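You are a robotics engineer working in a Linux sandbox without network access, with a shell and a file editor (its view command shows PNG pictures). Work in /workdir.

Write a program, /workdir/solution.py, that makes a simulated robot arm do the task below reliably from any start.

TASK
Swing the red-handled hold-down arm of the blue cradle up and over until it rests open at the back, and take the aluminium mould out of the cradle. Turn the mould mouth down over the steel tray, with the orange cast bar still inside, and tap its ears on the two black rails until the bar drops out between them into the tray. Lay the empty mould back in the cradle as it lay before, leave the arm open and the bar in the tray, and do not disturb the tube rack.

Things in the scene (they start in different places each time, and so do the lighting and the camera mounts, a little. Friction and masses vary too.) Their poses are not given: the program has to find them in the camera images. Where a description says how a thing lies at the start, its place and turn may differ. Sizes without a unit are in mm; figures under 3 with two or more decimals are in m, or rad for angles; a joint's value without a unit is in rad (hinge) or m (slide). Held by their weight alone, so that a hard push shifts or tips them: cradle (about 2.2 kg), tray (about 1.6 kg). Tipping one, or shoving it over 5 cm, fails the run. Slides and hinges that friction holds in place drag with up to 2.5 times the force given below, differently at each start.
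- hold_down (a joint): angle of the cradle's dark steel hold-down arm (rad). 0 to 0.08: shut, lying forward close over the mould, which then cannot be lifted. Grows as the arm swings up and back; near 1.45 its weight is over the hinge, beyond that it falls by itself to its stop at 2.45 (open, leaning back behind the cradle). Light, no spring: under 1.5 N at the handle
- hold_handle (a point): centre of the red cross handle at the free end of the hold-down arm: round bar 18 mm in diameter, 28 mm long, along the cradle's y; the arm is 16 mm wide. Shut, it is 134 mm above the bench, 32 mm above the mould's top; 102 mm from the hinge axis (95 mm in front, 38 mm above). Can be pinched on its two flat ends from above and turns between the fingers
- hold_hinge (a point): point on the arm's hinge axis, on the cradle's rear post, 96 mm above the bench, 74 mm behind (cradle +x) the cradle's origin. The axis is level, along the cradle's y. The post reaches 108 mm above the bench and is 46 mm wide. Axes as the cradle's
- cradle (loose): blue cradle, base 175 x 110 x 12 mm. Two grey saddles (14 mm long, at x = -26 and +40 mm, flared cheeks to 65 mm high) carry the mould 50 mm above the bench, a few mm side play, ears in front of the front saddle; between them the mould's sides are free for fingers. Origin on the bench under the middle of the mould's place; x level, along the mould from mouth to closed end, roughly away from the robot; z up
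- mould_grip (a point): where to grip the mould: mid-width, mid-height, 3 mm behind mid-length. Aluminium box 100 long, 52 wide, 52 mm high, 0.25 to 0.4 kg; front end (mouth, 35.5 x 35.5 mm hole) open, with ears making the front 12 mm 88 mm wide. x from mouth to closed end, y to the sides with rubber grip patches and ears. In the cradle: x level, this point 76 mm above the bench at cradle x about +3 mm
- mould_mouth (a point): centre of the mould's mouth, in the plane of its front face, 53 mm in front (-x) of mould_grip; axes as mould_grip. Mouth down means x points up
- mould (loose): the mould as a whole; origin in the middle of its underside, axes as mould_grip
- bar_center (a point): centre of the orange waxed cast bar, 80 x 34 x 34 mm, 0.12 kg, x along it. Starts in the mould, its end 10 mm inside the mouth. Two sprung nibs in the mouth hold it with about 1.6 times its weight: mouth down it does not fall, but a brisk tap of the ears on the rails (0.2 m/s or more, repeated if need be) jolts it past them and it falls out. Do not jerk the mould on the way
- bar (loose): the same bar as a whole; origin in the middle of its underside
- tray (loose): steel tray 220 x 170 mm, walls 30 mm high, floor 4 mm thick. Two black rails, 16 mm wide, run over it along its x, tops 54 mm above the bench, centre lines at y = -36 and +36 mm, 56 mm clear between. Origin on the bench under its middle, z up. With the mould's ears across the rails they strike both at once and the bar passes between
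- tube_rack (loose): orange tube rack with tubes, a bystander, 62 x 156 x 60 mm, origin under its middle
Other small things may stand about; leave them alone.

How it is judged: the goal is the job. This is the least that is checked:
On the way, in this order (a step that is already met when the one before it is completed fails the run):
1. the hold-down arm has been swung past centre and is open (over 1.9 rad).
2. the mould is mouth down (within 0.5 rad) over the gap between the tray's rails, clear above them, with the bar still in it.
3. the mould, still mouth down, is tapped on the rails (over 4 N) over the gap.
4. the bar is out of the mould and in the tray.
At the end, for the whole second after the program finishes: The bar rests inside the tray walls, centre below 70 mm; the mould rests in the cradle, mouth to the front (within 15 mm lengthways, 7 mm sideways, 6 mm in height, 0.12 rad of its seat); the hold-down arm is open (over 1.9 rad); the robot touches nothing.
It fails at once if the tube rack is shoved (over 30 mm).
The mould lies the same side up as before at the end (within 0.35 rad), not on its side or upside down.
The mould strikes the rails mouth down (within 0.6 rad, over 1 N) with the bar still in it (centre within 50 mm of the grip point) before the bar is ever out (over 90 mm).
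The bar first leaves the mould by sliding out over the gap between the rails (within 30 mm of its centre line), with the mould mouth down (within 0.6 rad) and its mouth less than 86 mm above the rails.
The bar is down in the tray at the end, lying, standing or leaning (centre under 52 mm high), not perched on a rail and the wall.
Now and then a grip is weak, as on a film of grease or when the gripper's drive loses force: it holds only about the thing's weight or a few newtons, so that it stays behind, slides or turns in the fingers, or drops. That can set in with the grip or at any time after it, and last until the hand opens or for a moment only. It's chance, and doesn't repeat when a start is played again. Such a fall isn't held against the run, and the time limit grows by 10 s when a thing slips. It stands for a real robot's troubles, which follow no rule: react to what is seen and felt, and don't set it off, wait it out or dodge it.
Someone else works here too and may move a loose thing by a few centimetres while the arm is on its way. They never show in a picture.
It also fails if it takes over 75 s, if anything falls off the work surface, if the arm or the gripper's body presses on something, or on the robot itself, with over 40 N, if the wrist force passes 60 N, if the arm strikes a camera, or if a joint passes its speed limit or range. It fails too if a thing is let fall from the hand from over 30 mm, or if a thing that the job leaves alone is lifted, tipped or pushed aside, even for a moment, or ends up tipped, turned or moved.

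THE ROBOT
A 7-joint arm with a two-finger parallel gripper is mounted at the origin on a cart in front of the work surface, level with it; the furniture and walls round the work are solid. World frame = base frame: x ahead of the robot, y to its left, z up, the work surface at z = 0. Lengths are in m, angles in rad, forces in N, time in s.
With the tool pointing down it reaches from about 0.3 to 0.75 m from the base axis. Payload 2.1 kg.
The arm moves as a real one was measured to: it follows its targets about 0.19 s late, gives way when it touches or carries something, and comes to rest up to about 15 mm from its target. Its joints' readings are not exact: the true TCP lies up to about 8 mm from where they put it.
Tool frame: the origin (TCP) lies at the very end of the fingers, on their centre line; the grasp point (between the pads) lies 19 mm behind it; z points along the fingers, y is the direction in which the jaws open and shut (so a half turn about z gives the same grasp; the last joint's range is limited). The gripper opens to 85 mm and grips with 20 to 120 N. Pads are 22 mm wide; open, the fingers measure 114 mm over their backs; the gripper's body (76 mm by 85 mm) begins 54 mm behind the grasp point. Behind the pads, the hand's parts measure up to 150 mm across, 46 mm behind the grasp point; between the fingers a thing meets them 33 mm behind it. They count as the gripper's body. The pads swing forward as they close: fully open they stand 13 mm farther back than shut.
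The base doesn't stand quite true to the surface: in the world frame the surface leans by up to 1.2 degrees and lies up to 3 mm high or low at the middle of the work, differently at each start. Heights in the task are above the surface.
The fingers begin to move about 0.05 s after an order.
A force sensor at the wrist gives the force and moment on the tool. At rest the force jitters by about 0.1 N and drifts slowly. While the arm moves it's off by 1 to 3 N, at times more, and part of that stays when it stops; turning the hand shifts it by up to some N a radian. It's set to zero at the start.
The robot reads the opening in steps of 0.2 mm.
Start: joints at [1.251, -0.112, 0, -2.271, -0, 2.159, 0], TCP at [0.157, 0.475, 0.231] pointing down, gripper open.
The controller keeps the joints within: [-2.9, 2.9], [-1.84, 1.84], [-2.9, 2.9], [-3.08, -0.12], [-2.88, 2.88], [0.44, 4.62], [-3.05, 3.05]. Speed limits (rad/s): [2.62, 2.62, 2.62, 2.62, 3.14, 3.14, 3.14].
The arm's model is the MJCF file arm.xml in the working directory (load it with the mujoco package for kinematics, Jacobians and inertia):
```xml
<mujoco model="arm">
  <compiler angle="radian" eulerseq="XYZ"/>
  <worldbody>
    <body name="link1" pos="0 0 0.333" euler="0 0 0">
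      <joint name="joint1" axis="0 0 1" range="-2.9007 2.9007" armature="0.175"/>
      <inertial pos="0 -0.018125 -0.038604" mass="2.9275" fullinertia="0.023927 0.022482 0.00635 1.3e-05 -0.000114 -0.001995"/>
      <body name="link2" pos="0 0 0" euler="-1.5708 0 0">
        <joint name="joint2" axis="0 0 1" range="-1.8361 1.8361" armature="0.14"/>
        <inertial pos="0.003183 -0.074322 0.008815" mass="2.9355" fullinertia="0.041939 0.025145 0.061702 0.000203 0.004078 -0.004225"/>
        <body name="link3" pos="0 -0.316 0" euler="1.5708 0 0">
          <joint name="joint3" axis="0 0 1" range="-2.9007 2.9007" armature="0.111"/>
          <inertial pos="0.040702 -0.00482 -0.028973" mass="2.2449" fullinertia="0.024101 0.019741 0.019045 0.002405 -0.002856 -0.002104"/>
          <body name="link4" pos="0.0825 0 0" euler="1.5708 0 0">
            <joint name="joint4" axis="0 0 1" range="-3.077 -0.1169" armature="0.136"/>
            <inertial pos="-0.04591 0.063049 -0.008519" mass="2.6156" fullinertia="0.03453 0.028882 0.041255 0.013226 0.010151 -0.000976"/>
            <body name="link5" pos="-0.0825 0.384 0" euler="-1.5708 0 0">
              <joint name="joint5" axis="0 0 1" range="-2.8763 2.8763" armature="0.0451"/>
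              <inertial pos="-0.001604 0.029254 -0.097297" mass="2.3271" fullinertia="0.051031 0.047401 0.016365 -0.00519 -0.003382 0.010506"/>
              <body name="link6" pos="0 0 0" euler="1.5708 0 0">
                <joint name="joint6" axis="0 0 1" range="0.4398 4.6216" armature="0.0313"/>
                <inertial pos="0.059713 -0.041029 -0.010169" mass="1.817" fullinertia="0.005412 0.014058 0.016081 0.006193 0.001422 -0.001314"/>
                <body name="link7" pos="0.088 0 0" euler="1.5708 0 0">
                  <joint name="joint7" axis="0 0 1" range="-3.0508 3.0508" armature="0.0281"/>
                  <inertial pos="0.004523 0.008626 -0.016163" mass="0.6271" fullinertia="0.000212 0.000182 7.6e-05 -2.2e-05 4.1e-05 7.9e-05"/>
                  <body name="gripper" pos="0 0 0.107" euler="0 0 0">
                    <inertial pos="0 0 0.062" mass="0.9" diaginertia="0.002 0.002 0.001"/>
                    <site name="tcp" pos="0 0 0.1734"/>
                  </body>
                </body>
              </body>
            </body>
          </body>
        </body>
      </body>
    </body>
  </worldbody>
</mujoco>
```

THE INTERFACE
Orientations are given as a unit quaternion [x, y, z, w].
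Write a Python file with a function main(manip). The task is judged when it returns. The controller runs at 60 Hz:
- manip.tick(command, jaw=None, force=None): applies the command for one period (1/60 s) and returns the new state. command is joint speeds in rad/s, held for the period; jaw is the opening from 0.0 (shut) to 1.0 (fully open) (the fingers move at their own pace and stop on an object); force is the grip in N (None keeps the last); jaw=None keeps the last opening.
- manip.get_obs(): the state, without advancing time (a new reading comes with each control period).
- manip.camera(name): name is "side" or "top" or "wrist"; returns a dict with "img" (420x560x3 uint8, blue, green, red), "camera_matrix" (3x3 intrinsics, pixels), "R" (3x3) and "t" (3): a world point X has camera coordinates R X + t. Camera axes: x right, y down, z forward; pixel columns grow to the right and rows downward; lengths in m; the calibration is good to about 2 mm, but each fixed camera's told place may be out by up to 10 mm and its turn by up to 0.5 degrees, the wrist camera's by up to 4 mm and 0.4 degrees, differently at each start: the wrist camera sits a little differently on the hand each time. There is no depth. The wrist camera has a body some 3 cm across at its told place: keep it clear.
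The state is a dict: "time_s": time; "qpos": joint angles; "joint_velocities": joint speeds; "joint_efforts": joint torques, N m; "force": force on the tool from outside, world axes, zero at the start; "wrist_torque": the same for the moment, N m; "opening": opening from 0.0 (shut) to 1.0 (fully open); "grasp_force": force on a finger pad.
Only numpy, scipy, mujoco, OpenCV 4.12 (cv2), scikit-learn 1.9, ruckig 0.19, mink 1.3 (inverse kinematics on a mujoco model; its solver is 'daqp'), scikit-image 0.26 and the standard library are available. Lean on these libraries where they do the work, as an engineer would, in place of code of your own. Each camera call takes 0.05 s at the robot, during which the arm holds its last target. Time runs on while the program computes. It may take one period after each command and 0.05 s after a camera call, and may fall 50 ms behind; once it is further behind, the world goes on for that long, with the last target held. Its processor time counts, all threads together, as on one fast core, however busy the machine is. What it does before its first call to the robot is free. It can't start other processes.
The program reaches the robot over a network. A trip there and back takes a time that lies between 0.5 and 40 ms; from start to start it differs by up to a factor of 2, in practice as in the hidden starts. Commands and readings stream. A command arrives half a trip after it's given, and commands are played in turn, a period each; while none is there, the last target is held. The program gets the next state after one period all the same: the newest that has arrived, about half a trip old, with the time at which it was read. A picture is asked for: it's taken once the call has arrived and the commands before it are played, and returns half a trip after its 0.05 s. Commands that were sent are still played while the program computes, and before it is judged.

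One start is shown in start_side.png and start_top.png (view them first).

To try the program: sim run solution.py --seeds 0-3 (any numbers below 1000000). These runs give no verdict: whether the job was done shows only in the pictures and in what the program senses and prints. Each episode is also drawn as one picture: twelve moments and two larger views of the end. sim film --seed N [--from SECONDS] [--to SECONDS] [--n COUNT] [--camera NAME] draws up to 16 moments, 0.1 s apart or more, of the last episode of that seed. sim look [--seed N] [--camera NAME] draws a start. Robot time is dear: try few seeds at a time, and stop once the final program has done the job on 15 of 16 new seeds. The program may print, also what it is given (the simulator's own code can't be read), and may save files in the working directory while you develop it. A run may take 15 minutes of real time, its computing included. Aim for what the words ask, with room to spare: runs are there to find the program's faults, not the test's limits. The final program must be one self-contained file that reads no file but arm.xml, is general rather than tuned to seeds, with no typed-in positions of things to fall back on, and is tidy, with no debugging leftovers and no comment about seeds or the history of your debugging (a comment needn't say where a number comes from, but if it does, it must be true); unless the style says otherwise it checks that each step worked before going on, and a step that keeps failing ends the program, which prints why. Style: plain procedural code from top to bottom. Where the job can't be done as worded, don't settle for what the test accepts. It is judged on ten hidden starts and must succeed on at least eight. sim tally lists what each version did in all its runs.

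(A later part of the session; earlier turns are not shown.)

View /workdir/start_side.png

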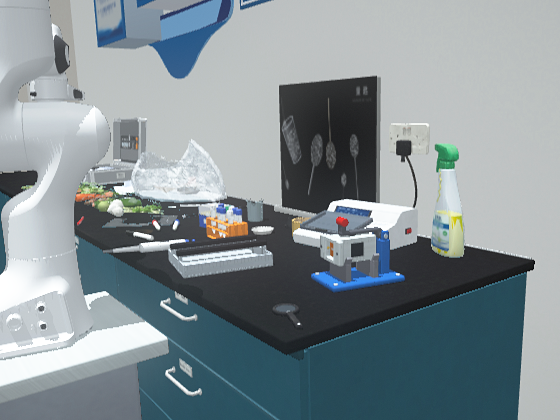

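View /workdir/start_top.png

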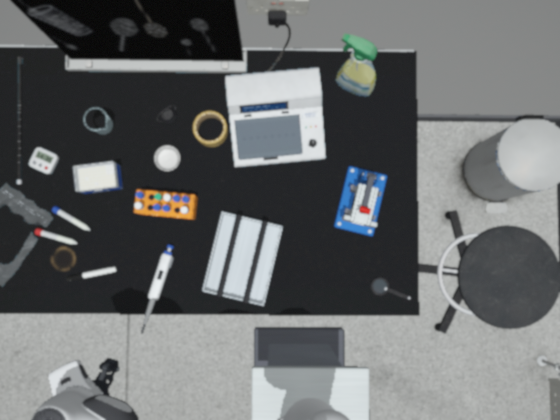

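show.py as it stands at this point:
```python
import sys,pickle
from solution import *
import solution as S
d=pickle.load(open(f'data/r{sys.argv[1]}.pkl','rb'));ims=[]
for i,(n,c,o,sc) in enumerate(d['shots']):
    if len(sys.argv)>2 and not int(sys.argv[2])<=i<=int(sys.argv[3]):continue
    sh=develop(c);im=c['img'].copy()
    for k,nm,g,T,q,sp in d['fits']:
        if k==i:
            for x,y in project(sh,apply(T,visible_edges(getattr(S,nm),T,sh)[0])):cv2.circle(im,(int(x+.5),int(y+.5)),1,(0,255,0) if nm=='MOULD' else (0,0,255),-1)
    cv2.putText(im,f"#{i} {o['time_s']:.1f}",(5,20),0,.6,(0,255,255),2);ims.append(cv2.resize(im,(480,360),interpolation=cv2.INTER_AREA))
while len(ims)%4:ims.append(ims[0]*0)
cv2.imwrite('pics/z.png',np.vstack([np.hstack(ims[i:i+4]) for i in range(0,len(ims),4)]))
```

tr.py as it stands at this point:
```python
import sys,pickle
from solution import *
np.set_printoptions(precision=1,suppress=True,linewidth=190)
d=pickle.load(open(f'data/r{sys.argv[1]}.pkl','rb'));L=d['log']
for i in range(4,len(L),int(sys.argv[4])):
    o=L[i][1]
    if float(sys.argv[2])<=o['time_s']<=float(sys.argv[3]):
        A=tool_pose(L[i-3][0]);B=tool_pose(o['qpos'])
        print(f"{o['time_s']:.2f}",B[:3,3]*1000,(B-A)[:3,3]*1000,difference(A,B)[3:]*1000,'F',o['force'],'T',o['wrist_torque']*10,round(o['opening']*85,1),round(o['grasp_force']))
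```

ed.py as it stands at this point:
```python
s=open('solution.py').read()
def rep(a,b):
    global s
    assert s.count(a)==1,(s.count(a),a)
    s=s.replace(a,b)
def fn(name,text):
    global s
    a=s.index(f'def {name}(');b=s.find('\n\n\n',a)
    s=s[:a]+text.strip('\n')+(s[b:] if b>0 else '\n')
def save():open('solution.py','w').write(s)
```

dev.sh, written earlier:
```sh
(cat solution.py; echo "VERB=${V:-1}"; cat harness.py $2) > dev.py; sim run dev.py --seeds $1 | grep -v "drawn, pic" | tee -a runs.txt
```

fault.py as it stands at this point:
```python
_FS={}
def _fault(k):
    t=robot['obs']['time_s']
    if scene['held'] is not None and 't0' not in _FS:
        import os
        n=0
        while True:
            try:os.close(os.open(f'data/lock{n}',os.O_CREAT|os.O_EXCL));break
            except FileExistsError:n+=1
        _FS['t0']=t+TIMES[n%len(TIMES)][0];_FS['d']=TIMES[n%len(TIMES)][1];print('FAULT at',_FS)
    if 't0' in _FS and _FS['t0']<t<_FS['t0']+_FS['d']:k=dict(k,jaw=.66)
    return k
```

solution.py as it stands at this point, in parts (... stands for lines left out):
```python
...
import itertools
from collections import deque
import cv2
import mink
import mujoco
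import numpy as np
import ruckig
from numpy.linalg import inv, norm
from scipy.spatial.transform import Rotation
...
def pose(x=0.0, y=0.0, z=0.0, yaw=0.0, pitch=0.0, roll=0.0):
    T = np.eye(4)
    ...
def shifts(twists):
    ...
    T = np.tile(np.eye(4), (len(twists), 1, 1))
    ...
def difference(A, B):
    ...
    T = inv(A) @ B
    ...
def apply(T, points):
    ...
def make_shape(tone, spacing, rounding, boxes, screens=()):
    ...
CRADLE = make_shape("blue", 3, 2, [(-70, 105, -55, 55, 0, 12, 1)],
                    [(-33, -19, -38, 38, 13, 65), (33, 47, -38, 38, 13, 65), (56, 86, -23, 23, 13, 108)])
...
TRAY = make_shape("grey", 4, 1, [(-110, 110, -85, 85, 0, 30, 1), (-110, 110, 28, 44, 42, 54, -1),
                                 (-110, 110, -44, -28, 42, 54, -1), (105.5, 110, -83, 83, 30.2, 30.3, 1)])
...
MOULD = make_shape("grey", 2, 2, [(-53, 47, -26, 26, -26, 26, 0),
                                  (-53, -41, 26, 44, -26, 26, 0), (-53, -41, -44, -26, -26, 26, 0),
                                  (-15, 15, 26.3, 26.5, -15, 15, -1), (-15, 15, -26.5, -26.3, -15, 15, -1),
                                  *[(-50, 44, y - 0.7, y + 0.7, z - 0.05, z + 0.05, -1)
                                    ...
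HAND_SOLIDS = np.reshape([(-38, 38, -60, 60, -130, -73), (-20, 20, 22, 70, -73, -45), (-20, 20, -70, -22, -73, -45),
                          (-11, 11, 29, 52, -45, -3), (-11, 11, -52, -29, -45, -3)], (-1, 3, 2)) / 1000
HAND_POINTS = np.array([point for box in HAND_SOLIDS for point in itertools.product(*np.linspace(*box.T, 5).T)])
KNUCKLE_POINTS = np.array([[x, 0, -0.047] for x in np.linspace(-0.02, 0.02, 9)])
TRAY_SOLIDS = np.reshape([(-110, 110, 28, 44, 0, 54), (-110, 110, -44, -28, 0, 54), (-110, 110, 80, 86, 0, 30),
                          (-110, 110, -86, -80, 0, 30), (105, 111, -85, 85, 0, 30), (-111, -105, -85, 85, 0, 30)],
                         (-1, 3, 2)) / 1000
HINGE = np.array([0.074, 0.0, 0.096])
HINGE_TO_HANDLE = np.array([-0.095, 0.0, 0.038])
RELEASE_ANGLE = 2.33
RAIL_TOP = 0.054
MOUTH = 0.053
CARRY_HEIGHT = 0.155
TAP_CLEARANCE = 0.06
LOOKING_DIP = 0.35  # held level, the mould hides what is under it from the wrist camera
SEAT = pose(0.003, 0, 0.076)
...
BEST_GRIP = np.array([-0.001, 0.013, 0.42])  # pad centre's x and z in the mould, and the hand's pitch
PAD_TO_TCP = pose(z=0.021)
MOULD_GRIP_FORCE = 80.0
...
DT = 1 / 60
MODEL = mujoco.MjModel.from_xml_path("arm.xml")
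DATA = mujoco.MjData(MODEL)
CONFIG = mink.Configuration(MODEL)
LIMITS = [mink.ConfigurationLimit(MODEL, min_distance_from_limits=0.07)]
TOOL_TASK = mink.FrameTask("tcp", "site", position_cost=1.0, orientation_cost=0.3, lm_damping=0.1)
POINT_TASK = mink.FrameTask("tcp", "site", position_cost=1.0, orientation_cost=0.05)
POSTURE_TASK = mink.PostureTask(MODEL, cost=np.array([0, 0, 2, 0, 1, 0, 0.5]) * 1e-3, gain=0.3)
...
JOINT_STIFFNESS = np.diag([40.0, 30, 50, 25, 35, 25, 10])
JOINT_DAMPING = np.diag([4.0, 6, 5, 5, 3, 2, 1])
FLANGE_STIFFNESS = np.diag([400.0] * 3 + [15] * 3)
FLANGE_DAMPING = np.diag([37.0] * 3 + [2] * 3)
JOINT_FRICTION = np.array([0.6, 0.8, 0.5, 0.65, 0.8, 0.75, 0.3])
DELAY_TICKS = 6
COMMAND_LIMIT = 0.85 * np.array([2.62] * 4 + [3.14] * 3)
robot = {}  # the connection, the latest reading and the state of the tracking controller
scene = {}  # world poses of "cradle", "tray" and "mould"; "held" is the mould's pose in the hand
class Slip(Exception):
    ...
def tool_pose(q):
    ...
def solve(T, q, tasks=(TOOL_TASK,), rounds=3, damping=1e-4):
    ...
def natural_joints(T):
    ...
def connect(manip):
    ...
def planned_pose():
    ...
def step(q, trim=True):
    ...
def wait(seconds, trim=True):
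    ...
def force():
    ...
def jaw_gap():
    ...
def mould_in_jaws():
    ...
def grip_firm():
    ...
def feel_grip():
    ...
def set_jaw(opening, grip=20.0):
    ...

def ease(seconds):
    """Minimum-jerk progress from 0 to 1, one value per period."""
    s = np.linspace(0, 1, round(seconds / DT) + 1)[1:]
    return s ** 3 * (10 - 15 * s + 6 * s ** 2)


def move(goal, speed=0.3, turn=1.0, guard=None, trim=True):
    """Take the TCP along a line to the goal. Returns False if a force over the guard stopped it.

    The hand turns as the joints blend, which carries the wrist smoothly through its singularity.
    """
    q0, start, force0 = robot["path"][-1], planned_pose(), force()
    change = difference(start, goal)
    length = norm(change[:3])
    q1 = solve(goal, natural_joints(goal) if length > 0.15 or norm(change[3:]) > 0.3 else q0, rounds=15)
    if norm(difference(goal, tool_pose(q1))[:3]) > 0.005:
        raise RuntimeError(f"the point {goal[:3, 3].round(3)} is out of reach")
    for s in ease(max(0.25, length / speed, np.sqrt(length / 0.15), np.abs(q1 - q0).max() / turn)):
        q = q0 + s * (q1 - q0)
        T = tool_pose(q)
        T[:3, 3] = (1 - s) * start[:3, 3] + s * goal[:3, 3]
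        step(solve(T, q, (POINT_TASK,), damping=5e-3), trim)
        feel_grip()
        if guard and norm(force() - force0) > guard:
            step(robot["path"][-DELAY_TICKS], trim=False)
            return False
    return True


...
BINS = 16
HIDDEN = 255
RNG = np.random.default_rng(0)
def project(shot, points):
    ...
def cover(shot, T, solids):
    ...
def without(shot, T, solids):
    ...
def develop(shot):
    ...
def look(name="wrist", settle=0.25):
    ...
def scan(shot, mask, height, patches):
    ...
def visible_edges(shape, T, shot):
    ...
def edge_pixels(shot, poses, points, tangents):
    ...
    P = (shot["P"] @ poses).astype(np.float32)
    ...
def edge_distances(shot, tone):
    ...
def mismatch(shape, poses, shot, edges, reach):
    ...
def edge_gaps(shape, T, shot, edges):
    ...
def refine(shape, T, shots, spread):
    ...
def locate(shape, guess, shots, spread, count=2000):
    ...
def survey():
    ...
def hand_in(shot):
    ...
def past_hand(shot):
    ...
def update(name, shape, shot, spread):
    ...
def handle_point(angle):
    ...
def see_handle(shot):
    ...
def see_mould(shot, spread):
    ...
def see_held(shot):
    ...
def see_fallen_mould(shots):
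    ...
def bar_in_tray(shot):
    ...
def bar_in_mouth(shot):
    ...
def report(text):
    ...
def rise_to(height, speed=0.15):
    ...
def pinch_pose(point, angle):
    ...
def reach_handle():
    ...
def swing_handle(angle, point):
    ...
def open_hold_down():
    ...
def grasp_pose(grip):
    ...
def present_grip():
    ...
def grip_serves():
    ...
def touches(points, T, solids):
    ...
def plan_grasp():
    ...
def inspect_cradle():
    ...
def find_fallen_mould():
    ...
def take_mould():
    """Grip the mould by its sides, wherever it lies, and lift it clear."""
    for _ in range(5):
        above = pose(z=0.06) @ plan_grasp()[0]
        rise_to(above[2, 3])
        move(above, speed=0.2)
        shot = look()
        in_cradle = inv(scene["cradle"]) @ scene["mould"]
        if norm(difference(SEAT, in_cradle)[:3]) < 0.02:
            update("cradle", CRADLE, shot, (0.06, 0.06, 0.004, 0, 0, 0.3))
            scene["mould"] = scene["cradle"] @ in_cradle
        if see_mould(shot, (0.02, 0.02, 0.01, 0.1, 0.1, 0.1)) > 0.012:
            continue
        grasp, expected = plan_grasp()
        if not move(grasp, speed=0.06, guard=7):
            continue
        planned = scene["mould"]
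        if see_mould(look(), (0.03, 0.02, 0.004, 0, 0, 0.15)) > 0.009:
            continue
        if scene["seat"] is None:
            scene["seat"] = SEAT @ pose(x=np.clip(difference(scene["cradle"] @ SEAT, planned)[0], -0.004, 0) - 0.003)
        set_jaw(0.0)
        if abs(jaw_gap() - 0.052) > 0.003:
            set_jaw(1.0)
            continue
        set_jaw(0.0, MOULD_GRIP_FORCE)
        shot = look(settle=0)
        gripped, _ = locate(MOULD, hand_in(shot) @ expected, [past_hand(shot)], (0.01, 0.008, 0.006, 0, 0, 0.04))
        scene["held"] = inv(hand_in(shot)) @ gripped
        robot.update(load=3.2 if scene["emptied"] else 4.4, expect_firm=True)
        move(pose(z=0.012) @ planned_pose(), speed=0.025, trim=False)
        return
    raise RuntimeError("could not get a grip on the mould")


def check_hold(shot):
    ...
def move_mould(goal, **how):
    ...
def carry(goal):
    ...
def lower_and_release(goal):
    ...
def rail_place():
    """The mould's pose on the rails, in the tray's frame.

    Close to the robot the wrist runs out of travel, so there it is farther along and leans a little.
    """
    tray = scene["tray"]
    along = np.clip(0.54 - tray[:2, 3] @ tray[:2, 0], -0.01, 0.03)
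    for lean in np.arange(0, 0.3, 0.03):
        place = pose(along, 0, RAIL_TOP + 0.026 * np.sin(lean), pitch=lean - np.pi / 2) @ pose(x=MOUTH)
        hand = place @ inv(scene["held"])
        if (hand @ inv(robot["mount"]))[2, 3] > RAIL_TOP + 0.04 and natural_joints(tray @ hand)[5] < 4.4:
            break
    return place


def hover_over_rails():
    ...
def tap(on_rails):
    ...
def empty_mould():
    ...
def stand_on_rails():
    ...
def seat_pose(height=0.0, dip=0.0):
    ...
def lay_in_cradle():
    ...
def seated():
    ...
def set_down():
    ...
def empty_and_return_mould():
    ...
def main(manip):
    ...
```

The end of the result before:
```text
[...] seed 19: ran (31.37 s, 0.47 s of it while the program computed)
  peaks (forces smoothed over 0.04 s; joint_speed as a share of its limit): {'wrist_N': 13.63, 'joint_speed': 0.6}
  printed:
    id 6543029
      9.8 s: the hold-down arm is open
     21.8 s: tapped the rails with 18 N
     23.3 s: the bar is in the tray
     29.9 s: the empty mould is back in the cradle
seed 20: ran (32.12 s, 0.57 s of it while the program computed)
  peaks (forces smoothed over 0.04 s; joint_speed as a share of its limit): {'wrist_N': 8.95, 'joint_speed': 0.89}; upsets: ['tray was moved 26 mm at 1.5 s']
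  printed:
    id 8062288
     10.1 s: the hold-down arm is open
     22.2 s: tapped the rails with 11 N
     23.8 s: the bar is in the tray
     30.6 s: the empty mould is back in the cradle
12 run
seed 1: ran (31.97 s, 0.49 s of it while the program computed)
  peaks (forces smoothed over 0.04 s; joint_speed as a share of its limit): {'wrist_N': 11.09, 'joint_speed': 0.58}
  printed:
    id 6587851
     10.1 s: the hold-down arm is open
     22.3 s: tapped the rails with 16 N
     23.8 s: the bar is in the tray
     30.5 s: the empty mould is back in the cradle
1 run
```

```bash
cd /workdir; cat > st.py <<'E'
import sys,pickle
from solution import *
np.set_printoptions(precision=1,suppress=True,linewidth=200)
ims=[]
for f in sys.argv[1:]:
    d=pickle.load(open(f'data/r{f}.pkl','rb'));L=d['log'];V=np.abs([l[1]['joint_velocities'] for l in L])/([2.62]*4+[3.14]*3);i,j=np.unravel_index(V.argmax(),V.shape);Q=np.array([l[1]['qpos'] for l in L])
    F=d['fits'];C=[x for x in F if x[1]=='CRADLE'];Y=[x for x in F if x[1]=='TRAY'];Z=np.array([tool_pose(q)[2,3] for q in Q]);k=Q[:,5].argmax()
    print(f,f"j{j+1} {V.max():.2f}@{L[i][1]['time_s']:.1f} q6 {Q[:,5].max():.2f} q4 {Q[:,3].max():.2f}",'tray',Y[-1][3][:2,3]*100,round(Y[-1][3][1,0],2),[round(float(x[4]),2) for x in Y[1:]],'cr',round(min(x[4] for x in C),2),'end',difference(C[-1][3]@SEAT,F[-1][3])[[0,1,2,5]]*1000,'vz',round(np.diff(Z[k-30:k+10]).min()*60,2))
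    ims.append(cv2.resize(d['shots'][-3][1]['img'],(420,315)))
cv2.imwrite('pics/a.png',np.vstack([np.hstack(ims[i:i+4]) for i in range(0,len(ims)//4*4,4)]))
E
python3 st.py 6663772 6790548 6752702 6733484 1388212 2740635 3206865 3643421 308589 2314888 6543029 8062288; python3 show.py 3034389 12 23; python3 tr.py 3034389 21 30 15
```

View /workdir/pics/a.png

View /workdir/pics/z.png

```text
6663772 j6 0.59@25.1 q6 4.39 q4 -1.82 tray [55.9 13.9] 0.22 [0.78, 0.74, 0.78] cr 0.84 end [-0.9  0.7  1.  -0.6] vz -0.31
6790548 j6 0.61@24.7 q6 4.21 q4 -1.82 tray [ 56.4 -16.6] 0.15 [0.8, 0.64, 0.67] cr 0.8 end [0.7 2.8 2.  3.7] vz -0.31
6752702 j6 0.58@24.3 q6 4.45 q4 -1.74 tray [45.7 -7.6] -0.17 [0.8, 0.62, 0.65] cr 0.85 end [ 0.5  3.6  0.3 -3.7] vz -0.31
6733484 j6 0.62@24.4 q6 4.26 q4 -1.96 tray [46.2 22.6] -0.19 [0.77, 0.6, 0.61] cr 0.86 end [-1.   1.7  1.8  7.9] vz -0.32
1388212 j6 0.59@23.9 q6 4.24 q4 -1.96 tray [ 53.3 -13.2] 0.24 [0.74, 0.67, 0.7] cr 0.82 end [-0.8  1.7  2.3  3. ] vz -0.31
2740635 j6 0.60@24.8 q6 4.30 q4 -1.69 tray [50.  24.6] 0.11 [0.79, 0.61, 0.67] cr 0.84 end [-0.8  2.1  3.4  5.9] vz -0.31
3206865 j6 0.58@24.9 q6 4.16 q4 -1.59 tray [ 63.9 -18.7] -0.07 [0.8, 0.66, 0.67] cr 0.83 end [0.  2.6 1.  2. ] vz -0.31
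3643421 j6 0.59@25.3 q6 4.35 q4 -1.09 tray [54.1 19.8] 0.19 [0.8, 0.72, 0.75] cr 0.83 end [-1.   2.2  1.3  0.5] vz -0.31
308589 j6 0.59@25.6 q6 4.27 q4 -1.86 tray [ 54.3 -16.1] 0.07 [0.8, 0.64, 0.67, 0.67, 0.66] cr 0.81 end [-3.   1.9  1.1 -0.3] vz -0.32
2314888 j6 0.61@24.9 q6 4.24 q4 -1.61 tray [51.1 25.6] 0.04 [0.81, 0.61, 0.62] cr 0.81 end [-3.5  1.2  0.6  0.8] vz -0.31
6543029 j6 0.60@24.6 q6 4.27 q4 -1.74 tray [47.3 25.2] 0.02 [0.83, 0.63, 0.66] cr 0.84 end [-0.3  1.6  1.9  1.2] vz -0.31
8062288 j6 0.89@25.1 q6 4.53 q4 -1.58 tray [42.3  9.3] 0.25 [0.74, 0.64, 0.67] cr 0.8 end [-2.5  1.8  0.7  2.1] vz -0.34
22.32 [585.3 -67.3 199.5] [1.2 2.2 1. ] [ 4.6 12.2  2.6] F [-0.5  1.9  1. ] T [ 0.6 -2.4 -0.3] 85.1 0
22.57 [571.3 -94.2 181.8] [-4.1  3.9  7.2] [29.3 21.2  2.4] F [-0.   2.6  1. ] T [ 1.3 -3.3 -0.4] 85.1 0
22.82 [ 559.5 -134.   149. ] [-5.2 -0.1  4.2] [22.2  3.6 -0.8] F [-0.2  0.4 -0.9] T [ 3.2 -6.3  0.1] 85.1 0
23.07 [ 559.7 -141.4  141. ] [-3.3 -1.5  1.2] [ 3.  -5.5  0.1] F [-0.2  2.2  0.2] T [ 4.2 -6.3 -0.3] 85.1 0
23.44 [ 562.1 -139.6  142.2] [-0.9  0.3  2.5] [ 0.8 -0.6  0.4] F [-0.3  2.1  0.7] T [ 4.2 -6.1 -0.4] 85.1 0
23.69 [ 563.3 -139.8  132.7] [-0.3  0.1  3.7] [ 1.3  1.5 -0. ] F [-0.3  2.4  1.6] T [ 4.  -6.  -0.3] 85.1 0
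23.94 [ 565.4 -140.1  104.3] [ 0.4 -0.3  1.3] [ 1.3  4.4 -0.8] F [-0.1  1.9  0.4] T [ 4.2 -6.3 -0.2] 85.1 0
24.19 [ 566.1 -139.8   82.2] [ 0.1 -0.2 -0.2] [ 0.4  1.9 -0.4] F [-0.6  1.9 -0.1] T [ 4.5 -6.4 -0.4] 85.1 0
24.44 [ 567.3 -139.8   79.8] [ 1.1 -0.1  0.6] [-0.3  3.1  0.8] F [0.  2.3 0.5] T [ 4.3 -6.3 -0.3] 85.1 0
24.74 [ 567.5 -139.9   79.8] [ 1.3 -0.2  0.6] [-0.3  3.4  1. ] F [-0.2  2.   0.4] T [ 4.3 -6.3 -0.3] 79.5 0
24.99 [ 568.4 -135.3   78.7] [ 2.2  4.4 -0.4] [-4.2  4.7 -3.2] F [1.  4.4 3.3] T [ 6.3 -4.2 -1.2] 55.0 23
25.24 [ 568.1 -136.7   78.7] [ 2.   3.  -0.4] [-4.7  3.8 -1.1] F [0.1 2.5 0.3] T [ 4.4 -6.2 -0.4] 67.8 0
25.49 [ 567.6 -139.6   79.1] [ 1.4  0.  -0. ] [-5.7  2.3  3.5] F [-0.2  2.1  0.4] T [ 4.2 -6.1 -0.3] 85.1 0
25.79 [ 568.6 -139.7   80.4] [ 2.4 -0.1 -4.1] [-5.8  4.8  4.6] F [ 0.2  1.9 -0.6] T [ 4.8 -7.2 -0.2] 85.1 0
26.04 [ 567.6 -141.5  117.9] [ 1.4 -1.8 -5.6] [-6.4 -3.7  5.8] F [1.5 2.9 0.3] T [ 4.1 -6.1 -0.2] 85.1 0
26.29 [ 568.  -141.7  141.8] [ 1.8 -2.1  2.4] [-6.5 -0.9  5.3] F [0.1 1.9 0.6] T [ 4.2 -6.6 -0.2] 85.1 0
26.54 [ 568.  -138.6  141.6] [ 2.3 -1.3  2.2] [-4.9  0.5  3.5] F [-0.3  2.6  0.7] T [ 4.7 -6.1 -0.5] 85.1 0
26.93 [ 566.5 -137.   140. ] [0.8 0.4 0.6] [-4.4 -2.9 -0.7] F [-0.5  2.2  0.5] T [ 4.5 -6.2 -0.3] 85.1 0
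27.18 [ 567.3 -136.8  131.1] [ 0.4  1.2 -1.7] [  8.9 -16.1  -7.8] F [1.  1.7 1.5] T [ 4.3 -6.  -0.1] 85.1 0
27.43 [ 573.  -137.4  105.2] [ 1.7  3.  -4.1] [ 13.3 -23.   -5. ] F [-0.5  3.8  0.3] T [ 5.4 -3.7 -0.1] 85.1 0
27.68 [ 575.9 -139.2   79.6] [ 0.4  3.6 -5.5] [13.4 -8.5 -0.5] F [-1.5  2.3  0.6] T [ 5.2 -0.1 -0.5] 85.1 0
27.93 [ 574.2 -140.9   71.2] [-2.7  2.7 -6.1] [13.8  4.4  0.4] F [-1.5  1.6 -0.3] T [ 5.1  1.1 -0.3] 85.1 0
28.23 [ 575.6 -141.1   74.5] [-1.4  2.5 -2.7] [10.9  9.5  0.4] F [-1.1  1.7 -0.4] T [ 4.9  0.8 -0.3] 85.1 0
28.48 [ 576.6 -136.7   75. ] [-0.4  6.8 -2.3] [11.1 13.  -2.3] F [-1.   4.2  0.6] T [ 7.7  1.5 -0. ] 56.2 5
28.73 [ 576.6 -136.7   75.1] [-0.3  6.9 -2.2] [10.3 13.3 -3.3] F [-0.5  1.9 -2. ] T [6.5 0.6 0.1] 56.7 2
28.98 [ 575.8 -140.7   75.4] [-1.1  2.9 -1.8] [ 8.1 11.   2.1] F [-0.6  1.8 -0.1] T [ 4.8  0.9 -0.2] 84.9 0
29.29 [ 575.8 -140.9   75.5] [-1.2  2.7 -2.4] [ 7.9 11.   2.4] F [-0.8  1.9 -0.7] T [ 5.1  0.9 -0.4] 85.1 0
29.54 [ 572.2 -142.8   99.7] [-4.7  0.8 -8.3] [ 0.6 -3.1  2.8] F [-0.8  2.6 -2.1] T [ 5.1  0.8 -0.4] 85.1 0
29.79 [ 574.1 -141.8  136.9] [-2.8  1.8  1.5] [-2.6 -3.7  1.8] F [-0.8  1.6  1.3] T [ 4.6  0.4 -0.2] 85.1 0
```

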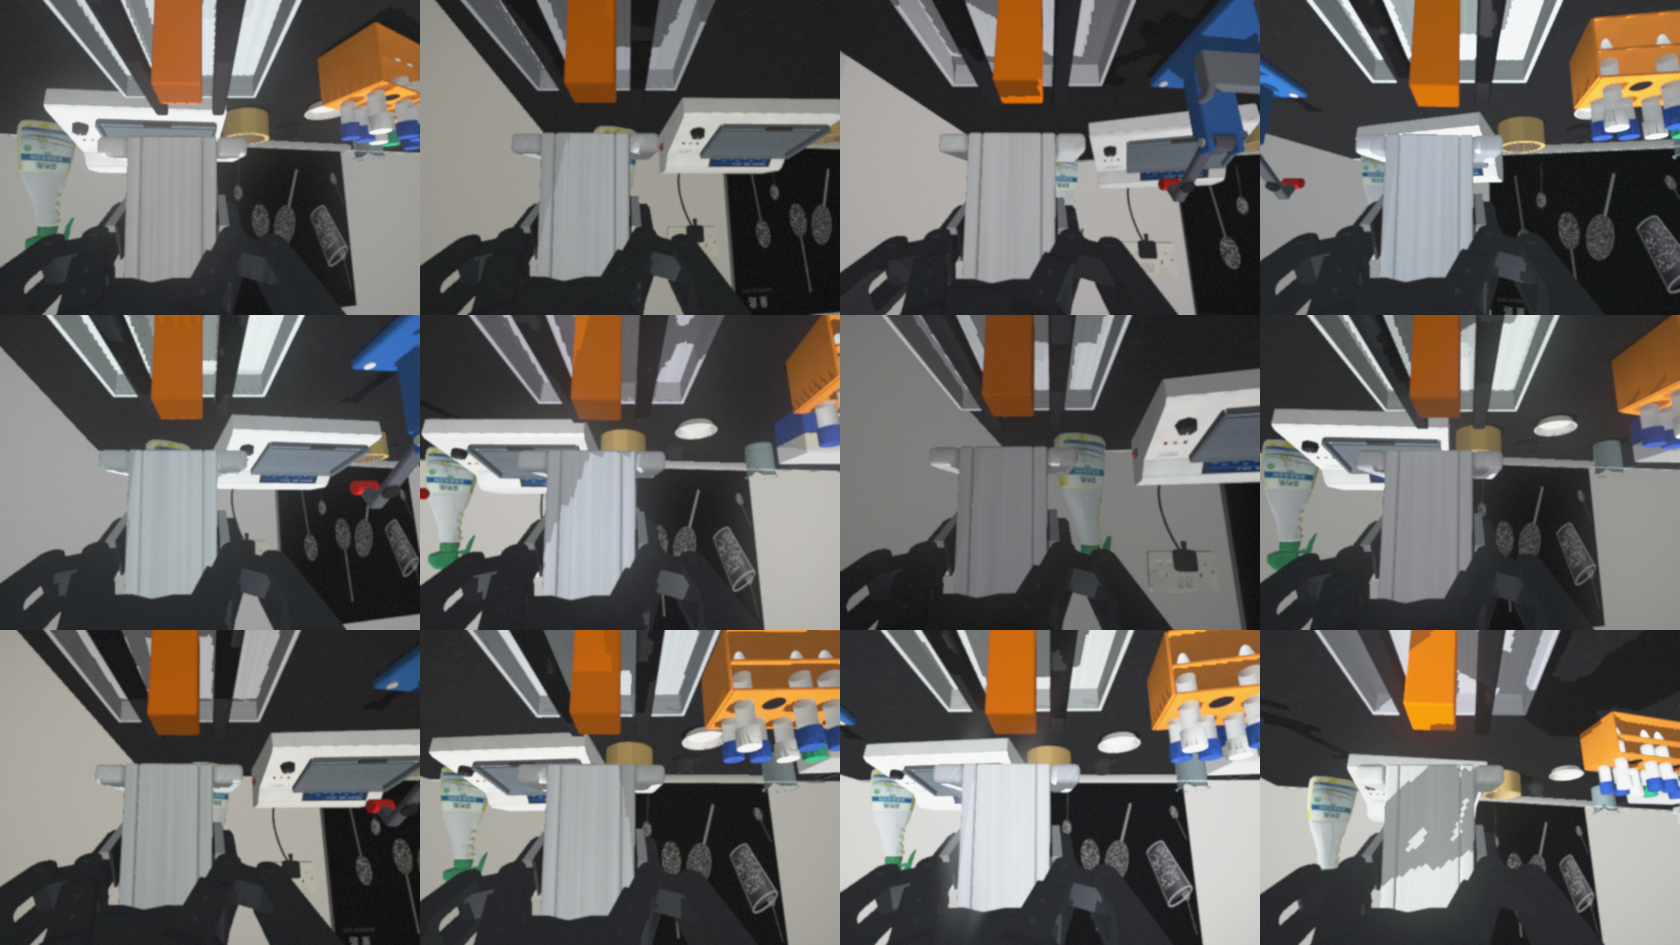

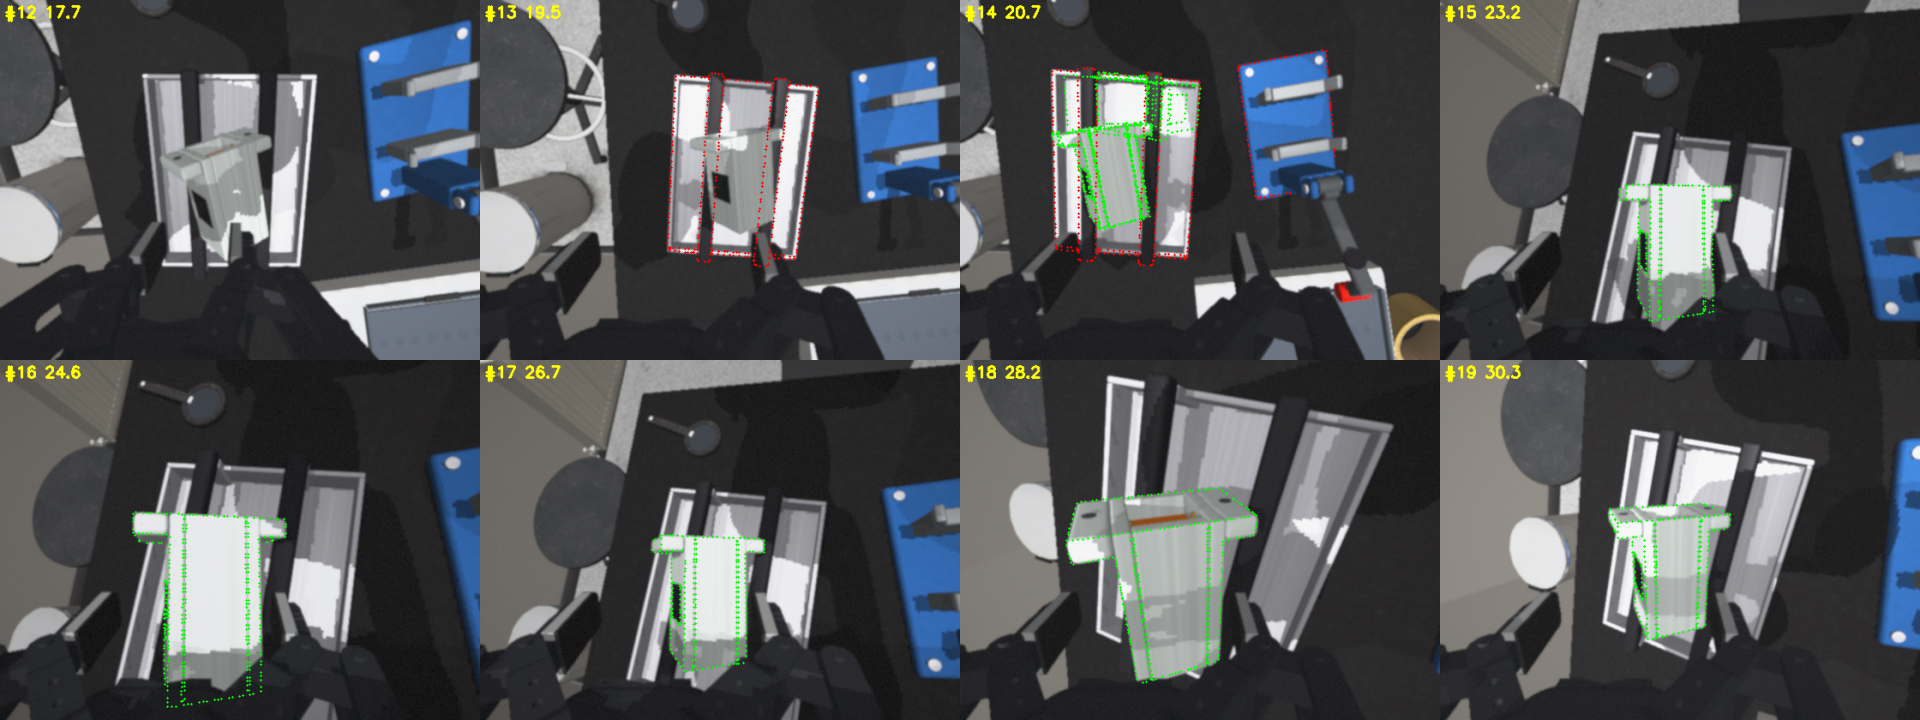

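```bash
cd /workdir; python3 - <<'E'
from ed import *
rep('''def move(goal''','''def blend(q0, q1, start, goal, s):
    """Joints part of the way from q0 to q1, with the TCP on the line between the two poses."""
    q = q0 + s * (q1 - q0)
    T = tool_pose(q)
    T[:3, 3] = (1 - s) * start[:3, 3] + s * goal[:3, 3]
    return solve(T, q, (POINT_TASK,), damping=5e-3)


def move(goal''')
rep('''    for s in ease(max(0.25, length / speed, np.sqrt(length / 0.15), np.abs(q1 - q0).max() / turn)):
        q = q0 + s * (q1 - q0)
        T = tool_pose(q)
        T[:3, 3] = (1 - s) * start[:3, 3] + s * goal[:3, 3]
        step(solve(T, q, (POINT_TASK,), damping=5e-3), trim)
''','''    travel = 12 * np.abs(np.diff([blend(q0, q1, start, goal, s) for s in np.linspace(0, 1, 13)], axis=0)).max()
    for s in ease(max(0.25, length / speed, np.sqrt(length / 0.15), travel / turn)):
        step(blend(q0, q1, start, goal, s), trim)
''')
rep('np.clip(0.54 - tray[:2, 3] @ tray[:2, 0], -0.01, 0.03)','np.clip(0.52 - tray[:2, 3] @ tray[:2, 0], -0.01, 0.055)')
rep('natural_joints(tray @ hand)[5] < 4.4:','natural_joints(tray @ hand)[5] < 4.38:')
rep('''        if abs(jaw_gap() - 0.052) > 0.003:''','''        if not mould_in_jaws():''')
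rep('''        shot = look(settle=0)
        gripped, _ = locate(MOULD, hand_in(shot) @ expected, [past_hand(shot)], (0.01, 0.008, 0.006, 0, 0, 0.04))
        scene["held"] = inv(hand_in(shot)) @ gripped
''','''        scene["held"] = expected
''')
rep('''speed=0.025, trim=False)
''','''speed=0.025, trim=False)
        shot = look(settle=0.1)
        gripped, _ = locate(MOULD, hand_in(shot) @ expected, [past_hand(shot)], (0.01, 0.008, 0.006, 0, 0, 0.04))
        scene["held"] = inv(hand_in(shot)) @ gripped
''')
save()
E
cat > fault.py <<'E'
_FS={}
def _fault(k):
    t=robot['obs']['time_s']
    if not _FS:
        import os
        n=0
        while True:
            try:os.close(os.open(f'data/lock{n}',os.O_CREAT|os.O_EXCL));break
            except FileExistsError:n+=1
        _FS['todo']=list(PLANS[n%len(PLANS)]);print('FAULTS',_FS['todo'])
    if not _FS['todo']:return k
    where,delay,kind,dur=_FS['todo'][0]
    if 't0' not in _FS and where in [f.f_code.co_name for f,_ in _tb.walk_stack(__import__('sys')._getframe())]:_FS['t0']=t+delay
    if t>_FS.get('t0',1e9):
        if (kind=='open' and t>_FS['t0']+dur) or (kind=='weak' and k['jaw']>.5):_FS['todo'].pop(0);del _FS['t0']
        elif kind=='open':k=dict(k,jaw=.625 if scene['held'] is not None else .5)
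        else:k=dict(k,force=20)
    return k
E
rm -f data/lock*; (echo "PLANS=[[('swing_handle',1.7,'open',.3),('carry',-1,'weak',0)],[('tap',0.1,'weak',0)],[('hover_over_rails',1.5,'weak',0)],[('hover_over_rails',4.5,'weak',0)],[('lay_in_cradle',1.6,'weak',0)],[('tap',.4,'open',.25)],[('hover_over_rails',4.2,'open',.06)],[('lay_in_cradle',1.5,'open',.3)]]"; cat fault.py) > f.py; V=0 sh dev.sh 20-27 f.py
```

```text
seed 20: ran (39.03 s, 0.54 s of it while the program computed)
  peaks (forces smoothed over 0.04 s; joint_speed as a share of its limit): {'wrist_N': 8.29, 'joint_speed': 0.52}; upsets: ['tray was moved 26 mm at 1.5 s']
  printed:
    id 9261497
    FAULTS [('swing_handle', 1.7, 'open', 0.3), ('carry', -1, 'weak', 0)]
      8.2 s: the hold-down arm did not stay open
     16.1 s: the hold-down arm is open
     28.8 s: tapped the rails with 14 N
     30.3 s: the bar is in the tray
     37.5 s: the empty mould is back in the cradle
seed 21: ran (32.1 s, 0.53 s of it while the program computed)
  peaks (forces smoothed over 0.04 s; joint_speed as a share of its limit): {'wrist_N': 13.91, 'joint_speed': 0.49}
  printed:
    id 9443417
    FAULTS [('tap', 0.1, 'weak', 0)]
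      9.4 s: the hold-down arm is open
     22.0 s: tapped the rails with 21 N
     23.5 s: the bar is in the tray
     30.6 s: the empty mould is back in the cradle
seed 22: ran (32.48 s, 0.64 s of it while the program computed)
  peaks (forces smoothed over 0.04 s; joint_speed as a share of its limit): {'wrist_N': 11.55, 'joint_speed': 0.49}
  printed:
    id 9407783
    FAULTS [('hover_over_rails', 4.5, 'weak', 0)]
      9.8 s: the hold-down arm is open
     14.6 s: the grip on the mould gave way
     22.3 s: tapped the rails with 22 N
     23.8 s: the bar is in the tray
     31.0 s: the empty mould is back in the cradle
seed 23: ran (32.03 s, 0.57 s of it while the program computed)
  peaks (forces smoothed over 0.04 s; joint_speed as a share of its limit): {'wrist_N': 11.91, 'joint_speed': 0.49}; upsets: ['tray was moved 27 mm at 8.4 s']
  printed:
    id 9398909
    FAULTS [('hover_over_rails', 1.5, 'weak', 0)]
      9.4 s: the hold-down arm is open
     22.0 s: tapped the rails with 12 N
     23.5 s: the bar is in the tray
     30.6 s: the empty mould is back in the cradle
seed 24: ran (34.22 s, 0.5 s of it while the program computed)
  peaks (forces smoothed over 0.04 s; joint_speed as a share of its limit): {'wrist_N': 14.61, 'joint_speed': 0.52}; upsets: ['tray was moved 35 mm at 17.7 s']
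  printed:
    id 1927694
    FAULTS [('lay_in_cradle', 1.6, 'weak', 0)]
     10.3 s: the hold-down arm is open
     23.9 s: tapped the rails with 17 N
     25.4 s: the bar is in the tray
     32.8 s: the empty mould is back in the cradle
seed 25: ran (50.1 s, 1.02 s of it while the program computed)
  peaks (forces smoothed over 0.04 s; joint_speed as a share of its limit): {'wrist_N': 11.19, 'joint_speed': 0.48}
  printed:
    id 2219262
    FAULTS [('tap', 0.4, 'open', 0.25)]
      9.5 s: the hold-down arm is open
     14.2 s: the grip on the mould gave way
     14.3 s: setting the mould down to grip it afresh
     28.1 s: the grip on the mould gave way
     28.2 s: setting the mould down to grip it afresh
     41.2 s: the bar is in the tray
     48.6 s: the empty mould is back in the cradle
seed 26: ran (37.73 s, 0.7 s of it while the program computed)
  peaks (forces smoothed over 0.04 s; joint_speed as a share of its limit): {'wrist_N': 10.86, 'joint_speed': 0.48}
  printed:
    id 4812161
    FAULTS [('hover_over_rails', 4.2, 'open', 0.06)]
      9.5 s: the hold-down arm is open
     19.2 s: the grip on the mould gave way
     19.3 s: setting the mould down to grip it afresh
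     28.8 s: the bar is in the tray
     36.3 s: the empty mould is back in the cradle
seed 27: ran (49.47 s, 2.17 s of it while the program computed)
  peaks (forces smoothed over 0.04 s; joint_speed as a share of its limit): {'wrist_N': 14.04, 'joint_speed': 0.61}; upsets: ['tray was moved 32 mm at 1.6 s']
  printed:
    id 4892607
    FAULTS [('lay_in_cradle', 1.5, 'open', 0.3)]
     10.3 s: the hold-down arm is open
     15.0 s: the grip on the mould gave way
     15.1 s: setting the mould down to grip it afresh
     29.2 s: tapped the rails with 20 N
     30.7 s: the bar is in the tray
     32.5 s: the grip on the mould gave way
     32.9 s: the grip on the mould gave way
     32.9 s: the mould has left the fingers
     48.0 s: the empty mould is back in the cradle
8 run
```

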